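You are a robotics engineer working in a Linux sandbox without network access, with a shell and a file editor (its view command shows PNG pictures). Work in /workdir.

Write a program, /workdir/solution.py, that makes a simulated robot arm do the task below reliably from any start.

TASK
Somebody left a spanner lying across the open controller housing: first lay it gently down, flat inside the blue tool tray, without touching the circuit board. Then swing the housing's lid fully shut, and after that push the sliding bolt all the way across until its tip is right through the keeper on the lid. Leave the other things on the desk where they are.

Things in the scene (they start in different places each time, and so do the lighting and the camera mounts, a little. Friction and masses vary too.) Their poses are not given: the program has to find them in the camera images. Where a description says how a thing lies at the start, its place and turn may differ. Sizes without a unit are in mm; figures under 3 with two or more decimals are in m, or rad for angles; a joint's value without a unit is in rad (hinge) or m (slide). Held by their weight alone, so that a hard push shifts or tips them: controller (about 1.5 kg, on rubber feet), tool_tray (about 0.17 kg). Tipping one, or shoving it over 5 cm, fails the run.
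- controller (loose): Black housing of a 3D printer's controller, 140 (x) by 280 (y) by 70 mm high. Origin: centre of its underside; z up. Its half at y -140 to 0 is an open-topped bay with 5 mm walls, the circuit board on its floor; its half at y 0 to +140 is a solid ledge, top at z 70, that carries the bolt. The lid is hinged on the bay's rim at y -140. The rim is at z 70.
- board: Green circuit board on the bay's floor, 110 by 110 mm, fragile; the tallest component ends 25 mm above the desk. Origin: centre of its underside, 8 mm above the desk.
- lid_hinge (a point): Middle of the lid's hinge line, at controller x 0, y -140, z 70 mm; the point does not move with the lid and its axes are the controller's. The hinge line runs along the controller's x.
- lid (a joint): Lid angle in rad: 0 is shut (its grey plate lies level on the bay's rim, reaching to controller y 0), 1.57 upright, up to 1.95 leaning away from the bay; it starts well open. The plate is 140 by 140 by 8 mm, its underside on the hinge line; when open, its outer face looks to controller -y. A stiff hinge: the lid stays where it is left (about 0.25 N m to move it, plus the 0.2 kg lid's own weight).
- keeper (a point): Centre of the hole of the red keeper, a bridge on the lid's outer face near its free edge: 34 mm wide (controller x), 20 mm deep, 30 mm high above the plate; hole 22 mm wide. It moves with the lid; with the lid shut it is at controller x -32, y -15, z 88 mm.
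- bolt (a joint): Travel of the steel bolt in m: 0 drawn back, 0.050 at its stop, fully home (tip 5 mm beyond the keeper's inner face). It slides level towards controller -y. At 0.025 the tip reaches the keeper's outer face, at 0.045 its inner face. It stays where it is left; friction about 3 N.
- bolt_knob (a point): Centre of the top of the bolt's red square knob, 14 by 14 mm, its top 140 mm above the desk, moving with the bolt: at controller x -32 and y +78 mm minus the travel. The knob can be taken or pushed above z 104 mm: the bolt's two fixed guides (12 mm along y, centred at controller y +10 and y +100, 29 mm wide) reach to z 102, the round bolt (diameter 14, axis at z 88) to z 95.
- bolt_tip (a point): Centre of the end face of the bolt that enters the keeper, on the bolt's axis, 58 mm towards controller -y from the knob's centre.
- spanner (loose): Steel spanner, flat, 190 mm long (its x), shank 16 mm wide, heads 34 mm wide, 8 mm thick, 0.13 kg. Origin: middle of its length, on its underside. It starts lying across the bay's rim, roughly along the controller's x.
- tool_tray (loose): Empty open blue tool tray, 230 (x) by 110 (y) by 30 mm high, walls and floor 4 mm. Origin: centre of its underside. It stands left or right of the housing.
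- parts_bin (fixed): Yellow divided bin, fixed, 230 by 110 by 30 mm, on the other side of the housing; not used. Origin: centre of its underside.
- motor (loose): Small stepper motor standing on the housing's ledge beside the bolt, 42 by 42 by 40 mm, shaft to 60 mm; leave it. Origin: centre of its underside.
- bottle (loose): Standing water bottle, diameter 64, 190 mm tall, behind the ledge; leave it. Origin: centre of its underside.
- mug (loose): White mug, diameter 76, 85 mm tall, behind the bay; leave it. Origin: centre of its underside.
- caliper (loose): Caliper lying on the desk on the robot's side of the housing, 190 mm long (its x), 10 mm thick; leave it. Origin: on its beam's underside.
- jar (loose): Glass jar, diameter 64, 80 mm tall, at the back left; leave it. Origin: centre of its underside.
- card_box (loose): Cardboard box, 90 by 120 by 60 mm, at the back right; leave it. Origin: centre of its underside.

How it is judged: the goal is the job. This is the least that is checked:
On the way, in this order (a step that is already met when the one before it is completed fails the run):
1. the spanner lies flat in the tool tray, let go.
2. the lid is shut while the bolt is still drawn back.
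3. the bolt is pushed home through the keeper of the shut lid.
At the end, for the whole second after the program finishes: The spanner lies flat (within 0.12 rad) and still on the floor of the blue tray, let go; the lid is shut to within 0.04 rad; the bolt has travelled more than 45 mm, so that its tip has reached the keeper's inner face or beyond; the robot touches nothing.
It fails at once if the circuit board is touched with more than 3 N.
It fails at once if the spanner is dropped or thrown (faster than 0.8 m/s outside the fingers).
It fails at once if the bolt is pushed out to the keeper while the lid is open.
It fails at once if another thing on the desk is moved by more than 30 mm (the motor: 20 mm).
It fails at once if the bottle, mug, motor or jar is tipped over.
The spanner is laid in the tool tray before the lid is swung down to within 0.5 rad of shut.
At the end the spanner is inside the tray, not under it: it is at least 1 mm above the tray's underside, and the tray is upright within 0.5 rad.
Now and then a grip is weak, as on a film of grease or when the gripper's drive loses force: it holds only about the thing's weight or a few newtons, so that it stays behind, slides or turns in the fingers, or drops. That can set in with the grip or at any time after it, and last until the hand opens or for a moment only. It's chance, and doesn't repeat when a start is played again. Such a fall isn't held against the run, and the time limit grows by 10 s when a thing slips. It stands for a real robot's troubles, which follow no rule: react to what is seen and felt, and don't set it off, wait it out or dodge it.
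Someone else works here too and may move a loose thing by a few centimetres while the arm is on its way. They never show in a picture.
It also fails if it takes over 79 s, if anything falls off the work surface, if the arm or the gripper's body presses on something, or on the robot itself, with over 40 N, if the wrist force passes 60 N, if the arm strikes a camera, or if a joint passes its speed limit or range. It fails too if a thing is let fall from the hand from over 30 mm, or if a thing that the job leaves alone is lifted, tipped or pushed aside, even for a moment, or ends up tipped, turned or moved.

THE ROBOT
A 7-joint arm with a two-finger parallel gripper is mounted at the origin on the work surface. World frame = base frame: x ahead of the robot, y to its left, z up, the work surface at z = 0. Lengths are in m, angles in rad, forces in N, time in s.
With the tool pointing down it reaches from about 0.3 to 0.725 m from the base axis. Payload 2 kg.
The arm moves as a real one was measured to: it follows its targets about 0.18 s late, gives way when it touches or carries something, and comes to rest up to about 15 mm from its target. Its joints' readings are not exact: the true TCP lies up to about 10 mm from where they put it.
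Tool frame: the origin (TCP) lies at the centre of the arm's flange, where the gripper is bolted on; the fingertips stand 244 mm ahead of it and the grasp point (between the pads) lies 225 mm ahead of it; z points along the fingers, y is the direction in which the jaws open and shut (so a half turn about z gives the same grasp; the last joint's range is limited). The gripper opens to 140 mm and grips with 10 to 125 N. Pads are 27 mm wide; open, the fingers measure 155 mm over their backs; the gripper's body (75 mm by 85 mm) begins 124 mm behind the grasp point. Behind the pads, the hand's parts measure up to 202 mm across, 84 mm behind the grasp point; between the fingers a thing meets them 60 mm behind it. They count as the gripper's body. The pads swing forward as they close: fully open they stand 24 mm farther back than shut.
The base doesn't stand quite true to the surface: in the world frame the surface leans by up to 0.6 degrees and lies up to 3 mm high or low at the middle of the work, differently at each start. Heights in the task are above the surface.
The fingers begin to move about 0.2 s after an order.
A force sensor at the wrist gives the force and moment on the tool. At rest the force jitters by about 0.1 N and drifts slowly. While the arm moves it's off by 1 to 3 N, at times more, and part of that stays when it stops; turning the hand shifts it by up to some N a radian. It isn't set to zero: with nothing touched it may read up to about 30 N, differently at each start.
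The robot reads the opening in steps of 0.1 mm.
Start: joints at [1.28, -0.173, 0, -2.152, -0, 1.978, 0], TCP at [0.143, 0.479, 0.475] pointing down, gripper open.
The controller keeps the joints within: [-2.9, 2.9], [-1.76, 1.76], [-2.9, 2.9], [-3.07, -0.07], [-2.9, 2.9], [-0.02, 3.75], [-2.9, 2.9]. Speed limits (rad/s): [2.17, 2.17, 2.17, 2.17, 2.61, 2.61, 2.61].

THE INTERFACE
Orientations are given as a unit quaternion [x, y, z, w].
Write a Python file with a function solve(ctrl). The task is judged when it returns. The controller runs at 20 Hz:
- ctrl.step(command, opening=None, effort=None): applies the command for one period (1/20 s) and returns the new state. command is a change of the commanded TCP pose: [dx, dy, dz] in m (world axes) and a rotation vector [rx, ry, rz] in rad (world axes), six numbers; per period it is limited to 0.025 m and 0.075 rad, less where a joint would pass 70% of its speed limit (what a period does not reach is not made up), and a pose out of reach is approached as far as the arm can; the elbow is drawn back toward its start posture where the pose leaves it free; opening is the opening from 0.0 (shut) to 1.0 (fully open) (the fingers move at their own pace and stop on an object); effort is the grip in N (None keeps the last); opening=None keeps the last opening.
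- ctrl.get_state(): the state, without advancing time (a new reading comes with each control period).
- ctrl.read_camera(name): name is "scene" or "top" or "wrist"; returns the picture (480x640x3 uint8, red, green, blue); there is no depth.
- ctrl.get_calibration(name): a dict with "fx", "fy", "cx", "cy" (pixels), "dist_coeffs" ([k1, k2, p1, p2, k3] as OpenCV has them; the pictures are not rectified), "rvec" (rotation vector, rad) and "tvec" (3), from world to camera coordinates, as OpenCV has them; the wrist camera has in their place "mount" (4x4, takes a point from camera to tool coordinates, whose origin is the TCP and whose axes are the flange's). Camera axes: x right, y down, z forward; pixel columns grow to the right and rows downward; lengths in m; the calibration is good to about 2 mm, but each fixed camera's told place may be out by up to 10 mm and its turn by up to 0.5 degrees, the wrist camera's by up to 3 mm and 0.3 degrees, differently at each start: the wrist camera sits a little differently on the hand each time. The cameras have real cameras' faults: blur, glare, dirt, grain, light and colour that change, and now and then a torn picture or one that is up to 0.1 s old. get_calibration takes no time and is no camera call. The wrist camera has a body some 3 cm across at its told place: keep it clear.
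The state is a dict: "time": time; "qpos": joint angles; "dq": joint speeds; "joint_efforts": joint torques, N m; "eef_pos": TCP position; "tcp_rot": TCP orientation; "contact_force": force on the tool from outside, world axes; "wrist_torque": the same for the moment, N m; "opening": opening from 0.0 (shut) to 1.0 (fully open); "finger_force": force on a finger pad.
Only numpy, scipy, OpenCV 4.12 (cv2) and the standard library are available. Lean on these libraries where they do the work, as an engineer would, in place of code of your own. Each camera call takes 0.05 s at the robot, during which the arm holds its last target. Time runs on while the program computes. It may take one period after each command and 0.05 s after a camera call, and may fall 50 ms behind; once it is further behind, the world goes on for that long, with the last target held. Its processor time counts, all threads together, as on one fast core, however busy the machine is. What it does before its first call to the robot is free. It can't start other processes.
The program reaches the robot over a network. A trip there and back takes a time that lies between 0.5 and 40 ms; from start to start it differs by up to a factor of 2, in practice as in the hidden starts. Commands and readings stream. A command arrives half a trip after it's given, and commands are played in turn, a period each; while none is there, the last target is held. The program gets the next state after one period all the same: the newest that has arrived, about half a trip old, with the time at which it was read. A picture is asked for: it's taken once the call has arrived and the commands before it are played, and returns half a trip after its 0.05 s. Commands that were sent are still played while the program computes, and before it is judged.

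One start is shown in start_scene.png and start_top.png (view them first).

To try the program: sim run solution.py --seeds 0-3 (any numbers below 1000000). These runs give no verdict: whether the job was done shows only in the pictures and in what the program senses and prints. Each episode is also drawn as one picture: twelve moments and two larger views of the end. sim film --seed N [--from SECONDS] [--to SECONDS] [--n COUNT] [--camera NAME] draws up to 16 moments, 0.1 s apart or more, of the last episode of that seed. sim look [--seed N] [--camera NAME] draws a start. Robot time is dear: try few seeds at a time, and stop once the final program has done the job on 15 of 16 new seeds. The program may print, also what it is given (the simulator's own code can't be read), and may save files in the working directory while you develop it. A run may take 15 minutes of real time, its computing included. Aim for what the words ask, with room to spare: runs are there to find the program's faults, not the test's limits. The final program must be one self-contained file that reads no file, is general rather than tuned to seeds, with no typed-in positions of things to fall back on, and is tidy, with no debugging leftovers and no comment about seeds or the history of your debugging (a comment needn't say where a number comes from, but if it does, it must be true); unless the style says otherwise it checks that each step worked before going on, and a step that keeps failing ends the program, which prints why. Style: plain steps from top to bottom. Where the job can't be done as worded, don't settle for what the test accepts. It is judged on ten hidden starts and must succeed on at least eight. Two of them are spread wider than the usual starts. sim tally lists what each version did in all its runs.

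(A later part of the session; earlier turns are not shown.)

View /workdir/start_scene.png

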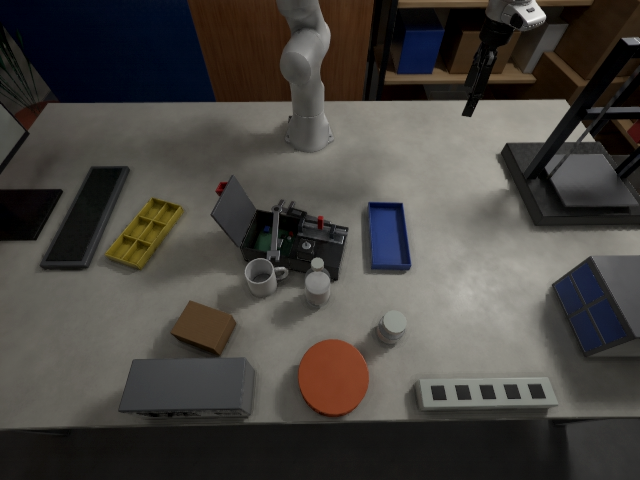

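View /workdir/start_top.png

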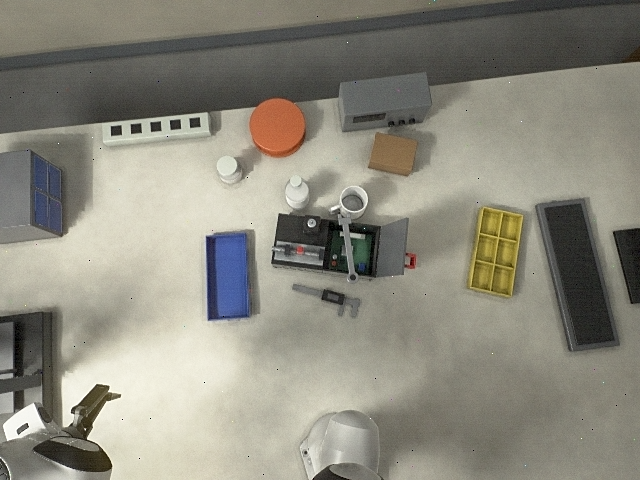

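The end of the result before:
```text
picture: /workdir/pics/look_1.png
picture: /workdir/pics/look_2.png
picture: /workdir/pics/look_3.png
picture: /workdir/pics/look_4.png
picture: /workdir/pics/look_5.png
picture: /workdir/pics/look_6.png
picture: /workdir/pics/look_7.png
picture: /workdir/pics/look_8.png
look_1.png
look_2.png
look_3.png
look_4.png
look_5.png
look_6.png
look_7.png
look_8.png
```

```bash
cd /workdir; cat > mont.py <<'E'
import sys, cv2, numpy as np
out=sys.argv[1]; cols=int(sys.argv[2]); ims=[cv2.imread(f) for f in sys.argv[3:]]
h=max(i.shape[0] for i in ims); w=max(i.shape[1] for i in ims)
ims=[cv2.copyMakeBorder(i,0,h-i.shape[0],0,w-i.shape[1],0) for i in ims]
while len(ims)%cols: ims.append(np.zeros_like(ims[0]))
cv2.imwrite(out,np.vstack([np.hstack(ims[i:i+cols]) for i in range(0,len(ims),cols)]))
E
python3 mont.py m.png 3 pics/look_[1-6].png; python3 mont.py m2.png 2 pics/look_[78].png
```

View /workdir/m.png

View /workdir/m2.png

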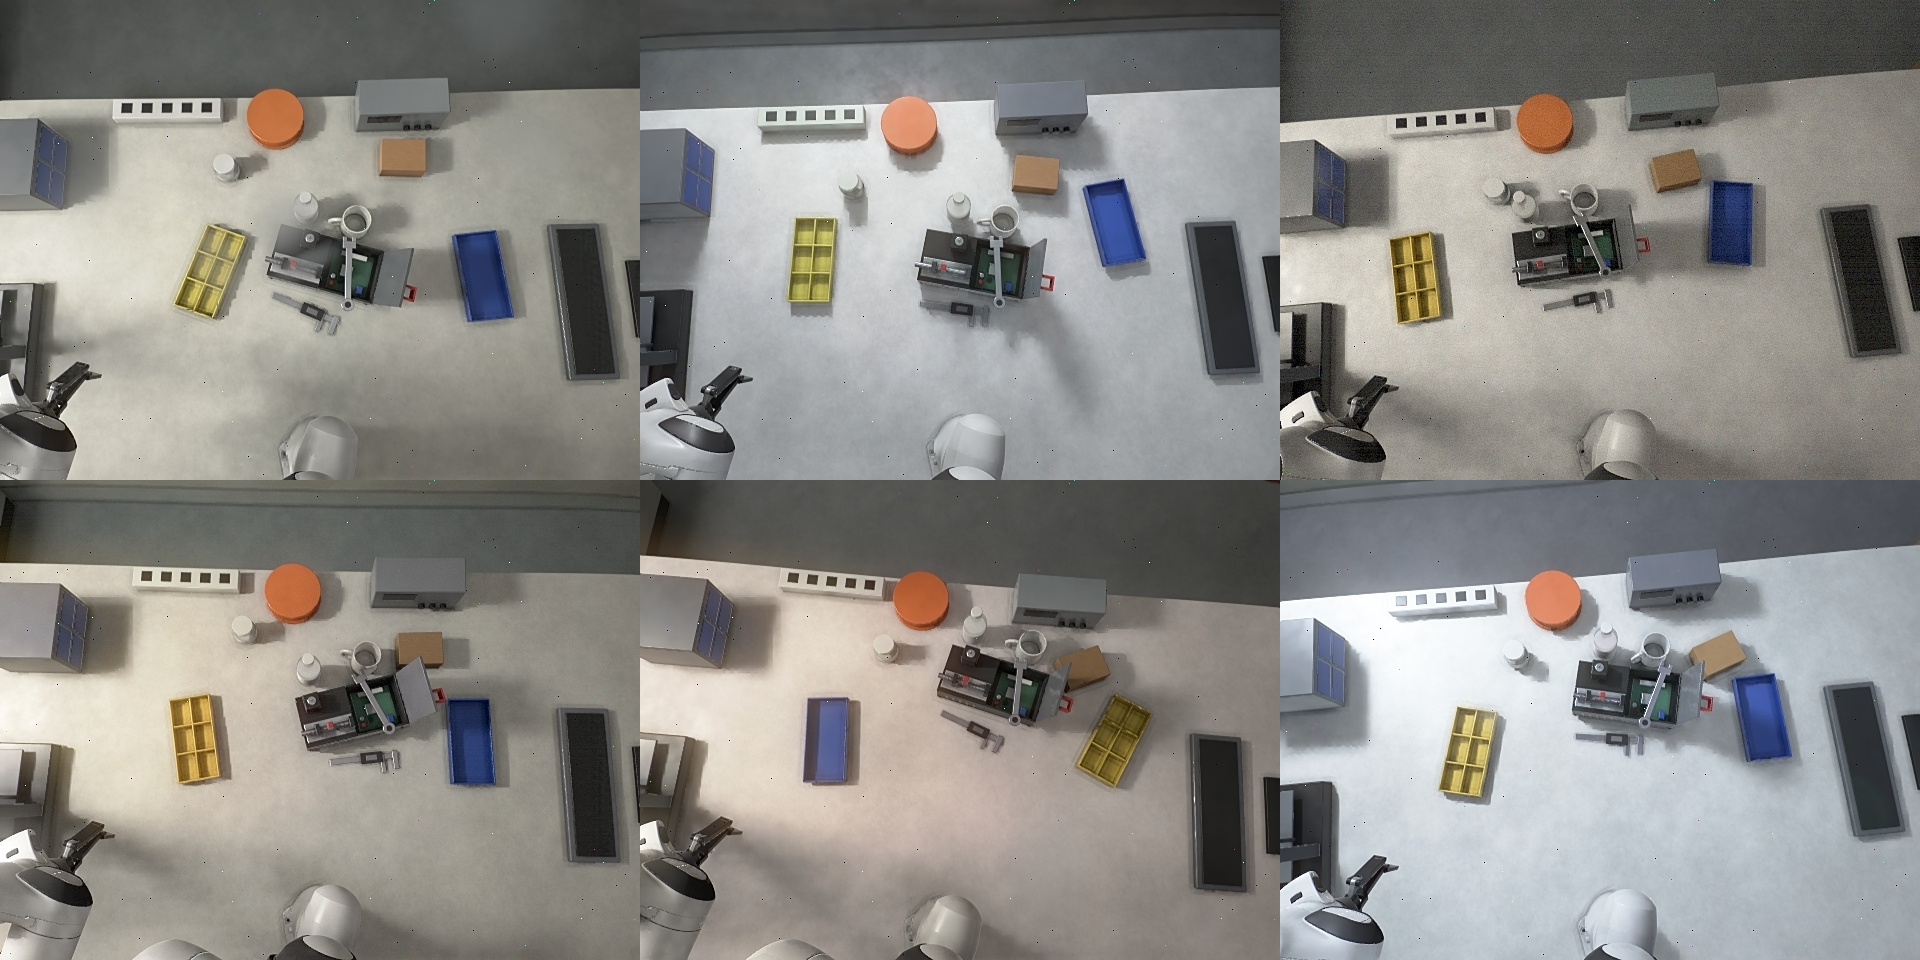

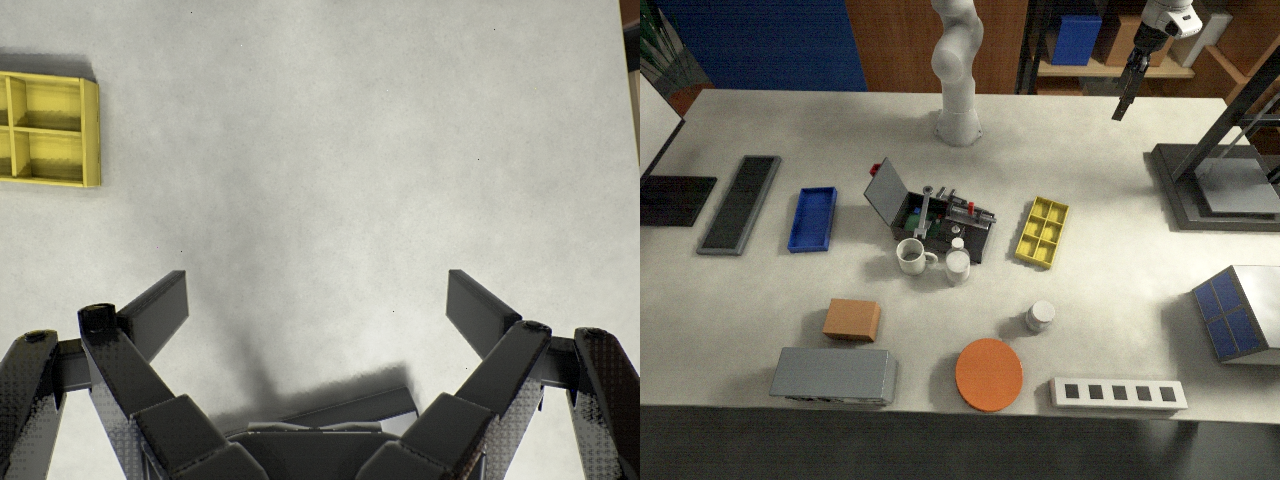

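```bash
cd /workdir; mkdir -p data; cat > probe0.py <<'E'
import numpy as np, pickle, time
def solve(ctrl):
    s=ctrl.get_state(); print(s)
    d={}
    for n in ("scene","top","wrist"):
        c=ctrl.get_calibration(n); print(n,c); d[n]=(c,ctrl.read_camera(n))
        print(ctrl.get_state()['time'])
    pickle.dump(d,open('/workdir/data/p0.pkl','wb'))
E
sim run probe0.py --seeds 0; ls data pics
```

```text
seed 0: ran (1.47 s)
  peaks (forces smoothed over 0.04 s; joint_speed as a share of its limit): {'wrist_N': 0.04, 'joint_speed': 0.0}
  printed:
    {'time': 0.0, 'qpos': array([ 1.27998747e+00, -1.74114401e-01,  1.54630232e-05, -2.15065546e+00,
           -7.00946993e-08,  1.97807001e+00,  2.23594838e-05]), 'dq': array([-1.72850851e-03, -1.25995329e-03, -1.25321335e-03,  3.73480399e-04,
            1.14605500e-03,  3.11133170e-03,  8.61323428e-05]), 'joint_efforts': array([ -0.05037086, -25.45069611,  -0.22399122,  23.63924547,
             0.65706939,   2.49288154,   0.14001837]), 'eef_pos': array([0.14337288, 0.47906499, 0.47591855]), 'tcp_rot': array([ 8.02101384e-01,  5.97187396e-01,  6.13996015e-04, -4.55448905e-04]), 'contact_force': array([  5.76913935,  11.1547955 , -18.68852455]), 'wrist_torque': array([ 0.28217979, -0.36471361, -0.13186879]), 'finger_force': 0.0, 'opening': 1.0}
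    scene {'fx': 328.79999999999995, 'fy': 328.79999999999995, 'cx': 319.5, 'cy': 239.5, 'dist_coeffs': array([-0.0076,  0.0103,  0.    ,  0.    ,  0.    ]), 'rvec': array([ 1.88477588,  1.93464075, -0.52867351]), 'tvec': array([-0.00932411, -0.39411839,  1.27151903])}
    0.0583
    top {'fx': 485.0, 'fy': 485.0, 'cx': 310.5, 'cy': 219.0, 'dist_coeffs': array([ 0.16, -0.22,  0.  ,  0.  ,  0.  ]), 'rvec': array([ 2.07747579, -2.13582814,  0.2194735 ]), 'tvec': array([0.02009472, 0.57389832, 1.23646741])}
    0.1167
    wrist {'fx': 388.8, 'fy': 388.44, 'cx': 320.45, 'cy': 241.48, 'dist_coeffs': array([-0.05332,  0.06138, -0.0001 ,  0.00027, -0.02009]), 'mount': array([[-4.48004243e-04,  9.78791290e-01,  2.04859490e-01,
            -6.75425940e-02],
           [-9.99999823e-01, -3.58522864e-04, -4.73910711e-04,
            -3.18519604e-03],
           [-3.90412865e-04, -2.04859667e-01,  9.78791277e-01,
             2.00915230e-02],
           [ 0.00000000e+00,  0.00000000e+00,  0.00000000e+00,
             1.00000000e+00]])}
    0.175
1 run
data:
p0.pkl

pics:
look_1.png
look_2.png
look_3.png
look_4.png
look_5.png
look_6.png
look_7.png
look_8.png
```

```bash
cd /workdir; cat > probe1.py <<'E'
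import numpy as np, pickle, time, os, glob
from scipy.spatial.transform import Rotation as Rot
def down(y): return Rot.from_euler('z',y)*Rot.from_euler('x',np.pi)
def solve(ctrl):
    log=[];pics=[]
    s=ctrl.get_state(); P=[s['eef_pos'].copy(),Rot.from_quat(s['tcp_rot'])]
    cal={n:ctrl.get_calibration(n) for n in ("scene","top","wrist")}
    def snap(n): 
        im=ctrl.read_camera(n); pics.append((n,im,ctrl.get_state()))
    def step(d,o=None):
        s=ctrl.step(d,o); P[0]=P[0]+d[:3]; P[1]=Rot.from_rotvec(d[3:])*P[1]
        log.append((P[0].copy(),P[1].as_quat(),s))
    def move(p,y,T,o=None,wait=0.8):
        dp=np.array(p)-P[0]; dr=(down(y)*P[1].inv()).as_rotvec()
        n=int(T*20); u=np.linspace(0,1,n+1); u=u**3*(10-15*u+6*u*u)
        for k in np.diff(u): step(np.r_[dp*k,dr*k],o)
        for k in range(int(wait*20)): step(np.zeros(6),o)
    snap('top');snap('scene')
    move([.5,0,.53],0,2.5); snap('wrist'); snap('top'); snap('scene')
    move([.6,0,.53],0,1.0); snap('wrist')
    move([.6,-.1,.53],0,1.0,o=.4); snap('wrist')
    move([.6,-.105,.53],0,.3); 
    move([.6,-.11,.53],0,.3); 
    move([.6,-.105,.53],0,.3); 
    move([.6,-.1,.53],0,.3); 
    move([.6,-.1,.525],0,.3); 
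    move([.6,-.1,.52],0,.3); 
    move([.595,-.1,.52],0,.3); 
    move([.59,-.1,.52],0,.3); 
    move([.5,-.35,.50],0,1.5,o=0); snap('wrist'); snap('scene')
    move([.5,.3,.50],0,2.5,o=0.12); snap('wrist')
    k=len(glob.glob('/workdir/data/p1_*'))
    pickle.dump((cal,pics,log),open(f'/workdir/data/p1_{k}.pkl','wb'))
E
sim run probe1.py --seeds 0-1; ls data pics
cat > v1.py <<'E'
import pickle,cv2,numpy as np
from scipy.spatial.transform import Rotation as Rot
np.set_printoptions(precision=1,suppress=True,linewidth=200)
for k in (0,1):
    cal,pics,log=pickle.load(open(f'data/p1_{k}.pkl','rb'))
    for i,(n,im,s) in enumerate(pics): cv2.imwrite(f'data/a{k}_{i}.png',im[...,::-1])
    if k==0:
      for p,q,s in log[::2]:
        print('%.2f'%s['time'],p*1000,(s['eef_pos']-p)*1000,np.degrees((Rot.from_quat(s['tcp_rot'])*Rot.from_quat(q).inv()).as_rotvec()),s['contact_force'],'%.2f'%s['opening'])
E
python3 v1.py; python3 mont.py m.png 3 data/a0_[2-9].png data/a1_[2569].png
```

View /workdir/m.png

```text
seed 0: ran (23.2 s)
  peaks (forces smoothed over 0.04 s; joint_speed as a share of its limit): {'wrist_N': 1.57, 'joint_speed': 0.34}
seed 1: ran (23.24 s)
  peaks (forces smoothed over 0.04 s; joint_speed as a share of its limit): {'wrist_N': 1.59, 'joint_speed': 0.34}
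seed 0 drawn, picture: /workdir/pics/film_3_0.png
seed 1 drawn, picture: /workdir/pics/film_3_1.png
2 run
data:
p0.pkl
p1_0.pkl
p1_1.pkl

pics:
film_3_0.png
film_3_1.png
look_1.png
look_2.png
look_3.png
look_4.png
look_5.png
look_6.png
look_7.png
look_8.png
0.17 [143.4 479.  475.9] [-0.  0. -0.] [ 0. -0.  0.] [  5.9  11.1 -18.6] 1.00
0.27 [144.1 478.1 476. ] [-0.7  0.9 -0.1] [ 0.  -0.   0.1] [  5.7  11.  -18.7] 1.00
0.37 [146.4 475.  476.4] [-3.   4.1 -0.5] [ 0.  -0.   0.6] [  5.5  11.1 -18.8] 1.00
0.47 [151.2 468.5 477.1] [-6.9 10.3 -1.2] [0.  0.  1.5] [  5.   11.3 -18.8] 1.00
0.57 [159.  458.1 478.3] [-11.3  19.6  -2.3] [0.  0.  2.7] [  5.   11.8 -19.6] 1.00
0.67 [169.9 443.4 479.9] [-15.3  31.3  -3.8] [-0.   0.1  4.1] [  4.8  12.5 -18.5] 1.00
0.77 [184.2 424.3 482.1] [-19.2  42.8  -5.3] [-0.1  0.3  5.4] [  3.7  12.  -17.8] 1.00
0.87 [201.5 400.9 484.7] [-22.8  52.9  -6.2] [-0.2  0.6  6.6] [  4.7  11.8 -19.7] 1.00
0.97 [221.8 373.7 487.8] [-26.1  61.3  -6.4] [-0.2  0.8  7.7] [  4.   11.4 -19.7] 1.00
1.07 [244.5 343.3 491.3] [-28.6  67.7  -5.9] [-0.2  0.8  8.7] [  5.1  13.6 -18.8] 1.00
1.17 [269.1 310.2 495. ] [-30.5  71.9  -5.3] [-0.2  0.8  9.5] [  6.1  11.8 -19.6] 1.00
1.27 [295.1 275.3 498.9] [-31.7  74.   -4.8] [-0.2  0.8 10.2] [  5.3  12.  -18.9] 1.00
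1.37 [321.7 239.5 503. ] [-32.6  73.9  -4.5] [-0.1  0.7 10.5] [  5.9  13.7 -19.7] 1.00
1.47 [348.3 203.8 507. ] [-33.1  71.9  -4.4] [ 0.1  0.6 10.7] [  6.5  11.1 -19.2] 1.00
1.57 [374.3 168.9 510.9] [-33.6  68.2  -4.6] [ 0.3  0.5 10.6] [  5.9  11.  -18.2] 1.00
1.67 [398.9 135.8 514.7] [-34.9  62.8  -7.1] [ 0.5  0.3 10.3] [  7.8   9.8 -18.4] 1.00
1.77 [421.6 105.3 518.1] [-37.2  55.9  -9.6] [0.8 0.2 9.8] [  6.7  12.1 -20.2] 1.00
1.87 [441.8  78.1 521.2] [-39.4  48.1  -9. ] [ 1.3 -0.2  9.1] [  7.5   9.7 -18.9] 1.00
1.97 [459.2  54.8 523.8] [-39.5  40.4  -7. ] [ 1.6 -0.6  8.1] [  7.9   8.8 -18.9] 1.00
2.07 [473.5  35.7 526. ] [-37.   32.9  -5.3] [ 1.5 -1.   7. ] [  7.3   8.9 -19. ] 1.00
2.17 [484.4  20.9 527.6] [-32.4  25.5  -4.4] [ 1.  -1.2  5.8] [  6.5   9.5 -19. ] 1.00
2.27 [492.2  10.5 528.8] [-26.5  18.4  -4.1] [ 0.2 -1.3  4.7] [  7.2   9.8 -18. ] 1.00
2.37 [496.9   4.1 529.5] [-20.1  12.2  -4. ] [-0.3 -1.2  3.5] [  6.8   9.4 -19.1] 1.00
2.47 [499.3   0.9 529.9] [-13.8   6.8  -4. ] [-0.5 -1.1  2.4] [  7.4   9.9 -18.7] 1.00
2.57 [500.   0. 530.] [-8.5  2.  -3.9] [-0.6 -0.9  1.4] [  7.5   9.3 -18.5] 1.00
2.67 [500.  -0. 530.] [-5.1 -0.7 -3.7] [-0.7 -0.8  0.8] [  7.2   9.6 -18.9] 1.00
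2.77 [500.  -0. 530.] [-3.7 -1.  -3.4] [-0.7 -0.7  0.5] [  7.3  10.2 -19.2] 1.00
2.87 [500.  -0. 530.] [-3.3 -0.4 -2.9] [-0.8 -0.7  0.4] [  6.7   9.8 -18.7] 1.00
2.97 [500.  -0. 530.] [-3.4  0.2 -2.5] [-0.8 -0.7  0.3] [  7.   10.2 -18.4] 1.00
3.07 [500.  -0. 530.] [-3.5  0.5 -2.2] [-0.8 -0.7  0.2] [  7.   10.1 -18.8] 1.00
3.17 [500.  -0. 530.] [-3.7  0.5 -2. ] [-0.8 -0.7  0.1] [  6.8  10.  -19.2] 1.00
3.27 [500.  -0. 530.] [-3.7  0.5 -1.9] [-0.8 -0.7 -0.1] [  7.2  10.  -18.7] 1.00
3.37 [500.  -0. 530.] [-3.7  0.6 -1.9] [-0.9 -0.7 -0.2] [  6.8   9.6 -18.6] 1.00
3.64 [500.1  -0.  530. ] [-3.8  0.8 -2. ] [-0.9 -0.7 -0.4] [  6.8   9.9 -19. ] 1.00
3.74 [502.7  -0.  530. ] [-6.4  0.8 -2.1] [-1.  -0.7 -0.5] [  6.6   9.8 -18.8] 1.00
3.84 [510.4  -0.  530. ] [-13.7   0.8  -2. ] [-0.9 -0.7 -0.6] [  6.5   9.9 -18.9] 1.00
3.94 [523.5  -0.  530. ] [-24.5   0.9  -1.4] [-0.9 -0.7 -0.8] [  5.9  10.3 -19.4] 1.00
4.04 [540.7  -0.  530. ] [-35.7   1.   -0.4] [-0.8 -0.9 -1. ] [  6.   10.  -18.4] 1.00
4.14 [559.3  -0.  530. ] [-43.6   1.    0.6] [-0.7 -1.1 -1.1] [  6.    8.9 -19. ] 1.00
4.24 [576.5  -0.  530. ] [-45.7   1.    1. ] [-0.7 -1.3 -1.2] [  6.6   9.4 -17.9] 1.00
4.34 [589.6  -0.  530. ] [-41.6   1.1   0.5] [-0.7 -1.3 -1.3] [  6.5   9.5 -19.1] 1.00
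4.44 [597.3  -0.  530. ] [-32.3   1.3  -0.9] [-0.9 -1.2 -1.3] [  7.5   9.6 -18.7] 1.00
4.54 [599.9  -0.  530. ] [-20.6   1.7  -2.8] [-1.  -1.  -1.3] [  8.1  10.6 -19.2] 1.00
4.64 [600.   0. 530.] [-10.9   2.   -4.6] [-1.2 -0.7 -1.3] [  8.2   9.9 -19. ] 1.00
4.74 [600.   0. 530.] [-5.7  2.1 -5.3] [-1.3 -0.6 -1.3] [  7.4   9.7 -18.9] 1.00
4.84 [600.   0. 530.] [-3.9  2.1 -4.7] [-1.3 -0.5 -1.2] [  7.1  10.  -18.8] 1.00
4.94 [600.   0. 530.] [-3.6  1.9 -3.3] [-1.3 -0.5 -1.2] [  7.2  10.1 -18.5] 1.00
5.04 [600.   0. 530.] [-3.5  1.8 -2.3] [-1.2 -0.5 -1.3] [  6.7   9.6 -18.7] 1.00
5.14 [600.   0. 530.] [-3.4  1.7 -2. ] [-1.2 -0.5 -1.2] [  6.7   9.8 -19. ] 1.00
5.24 [600.   0. 530.] [-3.4  1.7 -2. ] [-1.1 -0.5 -1.2] [  6.8   9.7 -18.7] 1.00
5.34 [600.   0. 530.] [-3.4  1.8 -2. ] [-1.1 -0.5 -1.2] [  6.9   9.8 -18.7] 1.00
5.50 [600.   -0.1 530. ] [-3.3  1.9 -2.2] [-1.  -0.5 -1.2] [  6.7   9.8 -19. ] 1.00
5.60 [600.   -2.7 530. ] [-3.3  4.4 -2.2] [-1.  -0.5 -1.2] [  6.7   9.7 -18.9] 1.00
5.70 [600.  -10.4 530. ] [-3.3 11.4 -2.2] [-1.  -0.5 -1.2] [  6.9  10.3 -19. ] 0.94
5.80 [600.  -23.5 530. ] [-3.2 21.4 -2.2] [-1.  -0.5 -1.2] [  7.1  10.9 -18.9] 0.77
5.90 [600.  -40.7 530. ] [-3.3 30.5 -2.1] [-1.  -0.5 -1.3] [  6.9  10.  -18.3] 0.59
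6.00 [600.  -59.3 530. ] [-3.6 35.8 -1.9] [-1.  -0.5 -1.3] [  7.9  11.3 -18.2] 0.41
6.10 [600.  -76.5 530. ] [-4.1 35.7 -1.6] [-1.  -0.5 -1.4] [  7.3  11.  -18.2] 0.40
6.20 [600.  -89.6 530. ] [-4.7 29.8 -1.3] [-1.1 -0.5 -1.5] [  6.8   9.7 -18.2] 0.40
6.30 [600.  -97.3 530. ] [-5.3 20.  -1.2] [-1.2 -0.5 -1.5] [  6.    8.3 -18.5] 0.40
6.40 [600.  -99.9 530. ] [-5.6  9.6 -1.4] [-1.3 -0.4 -1.5] [  6.6   8.9 -19.1] 0.40
6.50 [ 600. -100.  530.] [-5.5  2.6 -1.5] [-1.3 -0.4 -1.5] [  6.4   9.  -18.9] 0.40
6.60 [ 600. -100.  530.] [-5.1  0.4 -1.7] [-1.3 -0.3 -1.4] [  6.9   9.4 -18.7] 0.40
6.70 [ 600. -100.  530.] [-4.6  1.  -1.7] [-1.3 -0.3 -1.3] [  7.4  10.  -18.6] 0.40
6.80 [ 600. -100.  530.] [-4.2  2.3 -1.6] [-1.3 -0.3 -1.2] [  6.7  10.1 -18.7] 0.40
6.90 [ 600. -100.  530.] [-4.1  3.  -1.5] [-1.2 -0.3 -1.1] [  6.6  10.  -18.2] 0.40
7.00 [ 600. -100.  530.] [-4.   3.2 -1.4] [-1.2 -0.4 -1.1] [  6.8  10.3 -18.7] 0.40
7.10 [ 600. -100.  530.] [-4.   3.  -1.4] [-1.2 -0.4 -1.1] [  6.8  10.2 -18.6] 0.40
7.20 [ 600. -100.  530.] [-4.   2.8 -1.5] [-1.1 -0.4 -1.1] [  6.8  10.2 -18.8] 0.40
7.36 [ 600.  -100.2  530. ] [-4.   2.8 -1.5] [-1.1 -0.4 -1.1] [  7.    9.9 -18.8] 0.40
7.46 [ 600.  -102.5  530. ] [-4.   5.1 -1.5] [-1.  -0.4 -1.1] [  6.8  10.1 -18.6] 0.40
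7.56 [ 600.  -104.8  530. ] [-4.   6.9 -1.5] [-1.  -0.4 -1.1] [  7.2  10.3 -18.8] 0.40
7.66 [ 600. -105.  530.] [-4.1  5.3 -1.4] [-1.  -0.4 -1.2] [  6.9  10.1 -18.8] 0.40
7.76 [ 600. -105.  530.] [-4.3  3.4 -1.3] [-1.  -0.4 -1.3] [  7.   10.1 -18.7] 0.40
7.86 [ 600. -105.  530.] [-4.3  2.5 -1.4] [-0.9 -0.4 -1.3] [  7.1   9.8 -18.5] 0.40
7.96 [ 600. -105.  530.] [-4.2  2.5 -1.4] [-0.9 -0.4 -1.3] [  6.9   9.9 -18.7] 0.40
8.06 [ 600. -105.  530.] [-4.1  2.8 -1.4] [-0.9 -0.4 -1.3] [  7.2  10.1 -18.8] 0.40
8.16 [ 600. -105.  530.] [-4.1  3.  -1.4] [-0.9 -0.4 -1.2] [  7.   10.  -18.6] 0.40
8.26 [ 600. -105.  530.] [-4.   3.1 -1.4] [-0.8 -0.4 -1.2] [  7.3  10.  -18.6] 0.40
8.36 [ 600. -105.  530.] [-4.   3.1 -1.4] [-0.8 -0.4 -1.2] [  6.9   9.7 -18.5] 0.40
8.46 [ 600.  -105.2  530. ] [-4.   3.2 -1.4] [-0.8 -0.4 -1.2] [  7.   10.  -18.5] 0.40
8.56 [ 600.  -107.5  530. ] [-4.   5.4 -1.4] [-0.7 -0.4 -1.2] [  7.1  10.1 -18.4] 0.40
8.66 [ 600.  -109.8  530. ] [-4.   7.1 -1.4] [-0.7 -0.4 -1.3] [  6.9   9.8 -18.9] 0.40
8.76 [ 600. -110.  530.] [-4.1  5.5 -1.3] [-0.7 -0.4 -1.3] [  7.5  10.2 -18.7] 0.40
8.86 [ 600. -110.  530.] [-4.2  3.6 -1.3] [-0.7 -0.4 -1.4] [  6.8   9.8 -19.1] 0.40
8.96 [ 600. -110.  530.] [-4.2  2.6 -1.4] [-0.7 -0.4 -1.4] [  7.    9.6 -18.6] 0.40
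9.06 [ 600. -110.  530.] [-4.1  2.6 -1.5] [-0.7 -0.4 -1.4] [  6.6   9.8 -18.7] 0.40
9.16 [ 600. -110.  530.] [-4.1  2.9 -1.4] [-0.7 -0.4 -1.3] [  7.   10.  -18.6] 0.40
9.26 [ 600. -110.  530.] [-4.   3.2 -1.4] [-0.6 -0.4 -1.3] [  6.8   9.8 -18.5] 0.40
9.36 [ 600. -110.  530.] [-4.   3.3 -1.4] [-0.6 -0.4 -1.3] [  6.9  10.1 -18.7] 0.40
9.46 [ 600. -110.  530.] [-4.   3.2 -1.4] [-0.6 -0.4 -1.3] [  6.9   9.9 -18.6] 0.40
9.56 [ 600.  -109.8  530. ] [-4.   3.  -1.4] [-0.6 -0.4 -1.3] [  7.1  10.1 -18.6] 0.40
9.66 [ 600.  -107.5  530. ] [-4.   0.7 -1.4] [-0.6 -0.4 -1.3] [  7.    9.5 -18.6] 0.40
9.76 [ 600.  -105.2  530. ] [-3.9 -1.  -1.4] [-0.5 -0.5 -1.2] [  7.    9.4 -18.6] 0.40
9.86 [ 600. -105.  530.] [-3.6  0.5 -1.5] [-0.5 -0.4 -1. ] [  6.5   9.8 -18.7] 0.40
9.96 [ 600. -105.  530.] [-3.3  2.3 -1.5] [-0.5 -0.4 -0.9] [  6.8   9.8 -18.7] 0.40
10.06 [ 600. -105.  530.] [-3.1  3.1 -1.5] [-0.5 -0.4 -0.8] [  7.1  10.4 -18.6] 0.40
10.16 [ 600. -105.  530.] [-3.1  3.1 -1.5] [-0.5 -0.4 -0.8] [  6.9  10.1 -18.6] 0.40
10.26 [ 600. -105.  530.] [-3.2  2.8 -1.5] [-0.4 -0.4 -0.8] [  6.6   9.9 -18.7] 0.40
10.36 [ 600. -105.  530.] [-3.2  2.5 -1.5] [-0.4 -0.5 -0.8] [  7.    9.6 -18.6] 0.40
10.46 [ 600. -105.  530.] [-3.2  2.5 -1.5] [-0.4 -0.5 -0.8] [  6.9   9.8 -18.5] 0.40
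10.56 [ 600. -105.  530.] [-3.2  2.5 -1.5] [-0.4 -0.5 -0.8] [  6.7  10.  -18.5] 0.40
10.66 [ 600.  -104.8  530. ] [-3.2  2.4 -1.5] [-0.4 -0.5 -0.8] [  7.2   9.7 -18.6] 0.40
10.76 [ 600.  -102.5  530. ] [-3.2  0.1 -1.5] [-0.4 -0.5 -0.8] [  6.7   9.5 -18.5] 0.40
10.86 [ 600.  -100.2  530. ] [-3.1 -1.6 -1.5] [-0.4 -0.5 -0.7] [  6.8   9.5 -18.5] 0.40
10.96 [ 600. -100.  530.] [-2.8 -0.1 -1.6] [-0.3 -0.5 -0.6] [  7.3   9.9 -19. ] 0.40
11.06 [ 600. -100.  530.] [-2.5  1.5 -1.6] [-0.3 -0.5 -0.4] [  7.2   9.9 -18.7] 0.40
11.16 [ 600. -100.  530.] [-2.4  2.3 -1.6] [-0.3 -0.5 -0.3] [  6.5  10.  -18.9] 0.40
11.26 [ 600. -100.  530.] [-2.4  2.3 -1.6] [-0.3 -0.5 -0.3] [  6.7   9.6 -18.8] 0.40
11.36 [ 600. -100.  530.] [-2.4  2.2 -1.6] [-0.3 -0.5 -0.3] [  6.6   9.9 -18.9] 0.40
11.46 [ 600. -100.  530.] [-2.5  2.  -1.6] [-0.3 -0.5 -0.3] [  7.    9.7 -18.8] 0.40
11.56 [ 600. -100.  530.] [-2.5  1.9 -1.6] [-0.3 -0.5 -0.4] [  6.8   9.7 -18.7] 0.40
11.66 [ 600. -100.  530.] [-2.5  1.9 -1.6] [-0.3 -0.5 -0.3] [  6.8   9.8 -18.6] 0.40
11.76 [ 600.  -100.   529.8] [-2.5  2.  -1.4] [-0.3 -0.5 -0.3] [  6.8   9.9 -18.8] 0.40
11.86 [ 600.  -100.   527.5] [-2.5  2.   0.9] [-0.3 -0.5 -0.3] [  6.9  10.1 -18.6] 0.40
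11.96 [ 600.  -100.   525.2] [-2.4  2.   3.1] [-0.3 -0.5 -0.3] [  7.1   9.8 -18.8] 0.40
12.06 [ 600. -100.  525.] [-2.2  1.9  2.6] [-0.2 -0.4 -0.3] [  7.   10.1 -18.9] 0.40
12.16 [ 600. -100.  525.] [-1.9  1.9  1.6] [-0.2 -0.3 -0.3] [  7.   10.1 -18.9] 0.40
12.26 [ 600. -100.  525.] [-1.7  1.8  0.8] [-0.2 -0.2 -0.3] [  7.   10.3 -18.7] 0.40
12.36 [ 600. -100.  525.] [-1.6  1.8  0.5] [-0.2 -0.2 -0.3] [  6.9  10.  -18.9] 0.40
12.46 [ 600. -100.  525.] [-1.6  1.8  0.5] [-0.2 -0.2 -0.3] [  6.7  10.2 -18.8] 0.40
12.56 [ 600. -100.  525.] [-1.6  1.8  0.5] [-0.2 -0.2 -0.3] [  6.8  10.1 -18.7] 0.40
12.66 [ 600. -100.  525.] [-1.6  1.8  0.5] [-0.2 -0.2 -0.3] [  7.1  10.3 -18.3] 0.40
12.76 [ 600. -100.  525.] [-1.6  1.8  0.5] [-0.2 -0.2 -0.3] [  6.9  10.1 -18.4] 0.40
12.86 [ 600.  -100.   524.8] [-1.6  1.8  0.7] [-0.2 -0.2 -0.3] [  6.9  10.1 -18.7] 0.40
12.96 [ 600.  -100.   522.5] [-1.6  1.8  3. ] [-0.2 -0.2 -0.3] [  7.   10.1 -18.4] 0.40
13.06 [ 600.  -100.   520.2] [-1.5  1.8  5.1] [-0.2 -0.2 -0.3] [  7.   10.1 -18.4] 0.40
13.16 [ 600. -100.  520.] [-1.2  1.7  4.3] [-0.2 -0.1 -0.3] [  7.    9.9 -18.4] 0.40
13.26 [ 600. -100.  520.] [-0.8  1.6  3. ] [-0.1  0.  -0.3] [  6.9   9.9 -18.8] 0.40
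13.36 [ 600. -100.  520.] [-0.5  1.5  2.1] [-0.1  0.1 -0.3] [  6.8   9.9 -18.8] 0.40
13.46 [ 600. -100.  520.] [-0.4  1.5  1.9] [-0.1  0.1 -0.3] [  6.6  10.  -18.7] 0.40
13.56 [ 600. -100.  520.] [-0.4  1.5  1.9] [-0.1  0.1 -0.3] [  6.6   9.9 -18.5] 0.40
13.66 [ 600. -100.  520.] [-0.4  1.6  1.9] [-0.1  0.1 -0.3] [  6.8   9.9 -18.5] 0.40
13.76 [ 600. -100.  520.] [-0.4  1.5  1.9] [-0.1  0.1 -0.3] [  6.7  10.  -18.6] 0.40
13.86 [ 600. -100.  520.] [-0.4  1.5  1.9] [-0.1  0.1 -0.3] [  6.6   9.8 -18.6] 0.40
13.96 [ 599.8 -100.   520. ] [-0.3  1.5  1.9] [-0.1  0.1 -0.3] [  6.4  10.  -18.3] 0.40
14.06 [ 597.5 -100.   520. ] [2.1 1.5 1.9] [-0.1  0.1 -0.3] [  6.7  10.1 -18.6] 0.40
14.16 [ 595.2 -100.   520. ] [4.4 1.4 1.9] [-0.1  0.1 -0.3] [  6.8  10.1 -18.5] 0.40
14.26 [ 595. -100.  520.] [4.5 1.1 1.9] [-0.1  0.1 -0.4] [  6.7   9.9 -18.7] 0.40
14.36 [ 595. -100.  520.] [4.4 0.8 1.9] [-0.1  0.1 -0.4] [  6.7   9.9 -18.7] 0.40
14.46 [ 595. -100.  520.] [4.4 0.6 1.9] [-0.1  0.1 -0.4] [  6.9   9.8 -18.6] 0.40
14.56 [ 595. -100.  520.] [4.4 0.6 1.9] [-0.1  0.1 -0.4] [  6.8   9.7 -18.5] 0.40
14.66 [ 595. -100.  520.] [4.4 0.7 1.9] [-0.1  0.1 -0.4] [  6.6   9.9 -18.7] 0.40
14.76 [ 595. -100.  520.] [4.4 0.7 1.8] [-0.1  0.1 -0.4] [  6.9   9.8 -18.8] 0.40
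14.86 [ 595. -100.  520.] [4.4 0.8 1.9] [-0.1  0.1 -0.4] [  6.8   9.8 -18.7] 0.40
14.96 [ 595. -100.  520.] [4.4 0.7 1.8] [-0.1  0.1 -0.4] [  6.8  10.  -18.7] 0.40
15.06 [ 594.8 -100.   520. ] [4.6 0.7 1.9] [-0.1  0.1 -0.4] [  6.8  10.2 -18.8] 0.40
15.16 [ 592.5 -100.   520. ] [6.9 0.7 1.9] [-0.1  0.1 -0.4] [  6.8   9.9 -18.8] 0.40
15.26 [ 590.2 -100.   520. ] [9.2 0.6 1.8] [-0.1  0.1 -0.4] [  6.8   9.9 -18.6] 0.40
15.36 [ 590. -100.  520.] [9.2 0.3 1.2] [-0.1  0.2 -0.4] [  7.    9.7 -18.8] 0.40
15.46 [ 590. -100.  520.] [9.  0.  0.6] [-0.   0.3 -0.5] [  7.   10.1 -18.5] 0.40
15.56 [ 590. -100.  520.] [ 8.9 -0.1  0.2] [-0.   0.3 -0.5] [  6.7   9.5 -18.7] 0.40
15.66 [ 590. -100.  520.] [ 8.9 -0.1  0.1] [-0.   0.3 -0.5] [  7.1   9.8 -19. ] 0.40
15.76 [ 590. -100.  520.] [ 8.9 -0.   0.1] [-0.   0.3 -0.5] [  7.3   9.9 -18.6] 0.40
15.86 [ 590. -100.  520.] [ 8.9 -0.   0.2] [-0.   0.3 -0.5] [  7.    9.9 -18.8] 0.40
15.96 [ 590. -100.  520.] [8.9 0.  0.2] [-0.   0.3 -0.5] [  6.9   9.9 -18.7] 0.40
16.06 [ 590. -100.  520.] [ 8.9 -0.   0.2] [-0.   0.3 -0.5] [  7.1   9.9 -18.8] 0.40
16.16 [ 590.  -100.1  520. ] [8.9 0.1 0.2] [-0.   0.3 -0.5] [  7.   10.1 -18.8] 0.40
16.26 [ 589.2 -102.1  519.8] [9.6 2.1 0.4] [-0.   0.3 -0.5] [  7.1  10.1 -18.7] 0.40
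16.36 [ 586.8 -108.9  519.3] [11.9  8.3  0.9] [-0.   0.3 -0.5] [  7.2  10.1 -18.7] 0.34
16.46 [ 582.2 -121.7  518.3] [15.7 18.7  1.6] [-0.   0.4 -0.8] [  7.1  10.3 -18.3] 0.17
16.56 [ 575.3 -140.8  516.7] [20.3 31.3  2.6] [ 0.   0.5 -1.1] [  6.9  10.9 -18.8] 0.01
16.66 [ 566.5 -165.4  514.8] [24.8 42.9  3.6] [ 0.   0.7 -1.3] [  7.1  11.5 -18.2] 0.00
16.76 [ 556.1 -194.1  512.5] [28.5 51.   4.6] [-0.   0.7 -1.4] [  7.   11.9 -18.4] 0.00
16.86 [ 545. -225.  510.] [30.5 54.7  5.3] [-0.1  0.8 -1.6] [  8.1  10.1 -18.2] 0.00
16.96 [ 533.9 -255.9  507.5] [30.5 54.3  5.6] [-0.2  0.8 -1.7] [  7.    9.6 -18.7] 0.00
17.06 [ 523.5 -284.6  505.2] [28.  50.5  5.6] [-0.3  0.9 -1.9] [  7.8   8.4 -18.2] 0.00
17.16 [ 514.7 -309.2  503.3] [22.7 44.3  6. ] [-0.5  0.9 -1.9] [  6.5  10.6 -17.7] 0.00
17.26 [ 507.8 -328.3  501.7] [15.9 36.1  6.8] [-0.6  0.8 -1.9] [  6.6   8.8 -18.3] 0.00
17.36 [ 503.2 -341.1  500.7] [ 8.8 26.8  6.3] [-0.7  0.9 -1.9] [  5.9   8.4 -18.9] 0.00
17.46 [ 500.8 -347.9  500.2] [ 2.6 17.5  4.4] [-0.8  0.9 -1.7] [  6.4   9.1 -19.3] 0.00
17.56 [ 500.  -349.9  500. ] [-1.8  9.6  2. ] [-0.8  1.  -1.6] [  6.1   9.6 -19.8] 0.00
17.66 [ 500. -350.  500.] [-4.   5.   0.2] [-0.8  1.1 -1.5] [  6.3   9.7 -18.8] 0.00
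17.76 [ 500. -350.  500.] [-4.3  3.9 -0.5] [-0.8  1.1 -1.4] [  6.5   9.9 -18.7] 0.00
17.86 [ 500. -350.  500.] [-3.8  4.6 -0.5] [-0.7  1.1 -1.3] [  7.   10.4 -18.9] 0.00
17.96 [ 500. -350.  500.] [-3.2  5.4 -0.5] [-0.7  1.1 -1.2] [  7.   10.2 -18.5] 0.00
18.06 [ 500. -350.  500.] [-2.9  5.8 -0.6] [-0.7  1.  -1.1] [  7.2  10.  -18.7] 0.00
18.16 [ 500. -350.  500.] [-2.9  5.8 -0.6] [-0.7  1.  -1.1] [  7.1  10.  -18.5] 0.00
18.26 [ 500. -350.  500.] [-3.   5.6 -0.6] [-0.6  1.  -1.1] [  7.    9.9 -18.5] 0.00
18.36 [ 500. -350.  500.] [-3.   5.5 -0.6] [-0.6  1.  -1.1] [  7.    9.9 -18.4] 0.00
18.58 [ 500.  -349.9  500. ] [-3.   5.3 -0.7] [-0.5  0.9 -1.1] [  7.1   9.8 -18.4] 0.00
18.68 [ 500.  -348.7  500. ] [-3.   4.1 -0.7] [-0.5  0.9 -1.1] [  6.9   9.9 -18.4] 0.00
18.78 [ 500.  -344.4  500. ] [-2.8  0.1 -0.7] [-0.5  0.9 -1.1] [  6.9   9.9 -18.4] 0.06
18.88 [ 500.  -335.7  500. ] [-2.  -7.5 -0.7] [-0.5  0.9 -0.9] [  7.1   9.6 -18.5] 0.12
18.98 [ 500.  -321.6  500. ] [  0.1 -18.6  -0.8] [-0.4  0.9 -0.6] [  6.6   9.2 -19. ] 0.12
19.08 [ 500.  -301.6  500. ] [  3.8 -32.7  -0.8] [-0.3  0.8  0.1] [  6.5   9.  -19.2] 0.12
19.18 [ 500.  -275.7  500. ] [  7.4 -47.7  -0.9] [-0.1  0.8  0.5] [  6.1   8.2 -18. ] 0.12
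19.28 [ 500. -244.  500.] [ 10.4 -61.1  -0.8] [0.2 0.9 0.8] [  5.8   8.4 -19.3] 0.12
19.38 [ 500.  -207.1  500. ] [ 13.4 -71.7  -0. ] [0.4 0.9 0.9] [  6.7   8.  -19.5] 0.12
19.48 [ 500.  -165.7  500. ] [ 16.  -79.2   1.2] [0.5 1.  1.1] [  6.2   8.2 -19.1] 0.12
19.58 [ 500.  -120.8  500. ] [ 17.9 -84.    2.5] [0.5 1.  1.3] [  7.8   9.  -19.2] 0.12
19.68 [500.  -73.5 500. ] [ 18.7 -86.6   3.5] [0.3 1.1 1.6] [  6.6  10.1 -20. ] 0.12
19.78 [500. -25. 500.] [ 18.3 -86.9   4. ] [0.  1.2 1.8] [  7.1   9.3 -19.1] 0.12
19.88 [500.   23.5 500. ] [ 16.9 -85.2   3.9] [-0.1  1.1  1.9] [  5.6   8.8 -19.6] 0.12
19.98 [500.   70.8 500. ] [ 14.5 -82.    3.6] [-0.3  1.   2. ] [  7.2   9.  -18.9] 0.12
20.08 [500.  115.7 500. ] [ 11.5 -77.5   3.1] [-0.4  0.9  2.1] [  7.    9.9 -20.3] 0.12
20.18 [500.  157.1 500. ] [  6.8 -72.2   2.7] [-0.6  0.6  2. ] [  7.2  10.  -18.2] 0.12
20.28 [500. 194. 500.] [ -0.5 -66.3   1.6] [-0.9  0.2  1.9] [  6.8   9.8 -18. ] 0.12
20.38 [500.  225.7 500. ] [ -7.1 -59.3   0.8] [-0.8 -0.   1.8] [  7.   10.7 -18.8] 0.12
20.48 [500.  251.6 500. ] [-11.1 -51.1   0.7] [-0.4 -0.1  1.6] [  5.4  10.5 -18.4] 0.12
20.58 [500.  271.6 500. ] [-12.6 -42.2   0.7] [ 0.1 -0.1  1.4] [  7.4  10.6 -18.5] 0.12
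20.68 [500.  285.7 500. ] [-12.  -33.2   0.3] [ 0.5 -0.2  1.3] [  7.5  10.5 -19.5] 0.12
20.78 [500.  294.4 500. ] [-10.3 -24.2  -0.5] [ 0.7 -0.2  1.1] [  5.8  10.  -18.5] 0.12
20.88 [500.  298.7 500. ] [ -8.4 -15.4  -1.6] [ 0.8 -0.2  1. ] [  7.2  10.4 -18.9] 0.12
20.98 [500.  299.9 500. ] [-6.9 -8.  -2.5] [ 0.9 -0.2  1. ] [  6.9  10.1 -18.7] 0.12
21.08 [500. 300. 500.] [-5.6 -3.8 -2.8] [ 1.  -0.1  0.9] [  7.1  10.1 -18.7] 0.12
21.18 [500. 300. 500.] [-4.4 -2.8 -2.6] [ 1.  -0.   0.8] [  6.9  10.4 -18.6] 0.12
21.28 [500. 300. 500.] [-3.5 -3.3 -2.2] [ 1.  -0.   0.7] [  7.   10.6 -18.5] 0.12
21.38 [500. 300. 500.] [-3.  -3.8 -1.7] [ 1.  -0.1  0.6] [  6.8  10.1 -18.7] 0.12
21.48 [500. 300. 500.] [-2.9 -3.9 -1.6] [ 0.9 -0.1  0.6] [  6.9  10.2 -18.6] 0.12
21.58 [500. 300. 500.] [-2.8 -3.8 -1.6] [ 0.9 -0.1  0.6] [  6.8  10.2 -18.9] 0.12
21.68 [500. 300. 500.] [-2.9 -3.7 -1.6] [ 0.9 -0.1  0.6] [  7.   10.3 -19. ] 0.12
21.78 [500. 300. 500.] [-2.9 -3.6 -1.7] [ 0.8 -0.1  0.6] [  7.2  10.3 -18.7] 0.12
```

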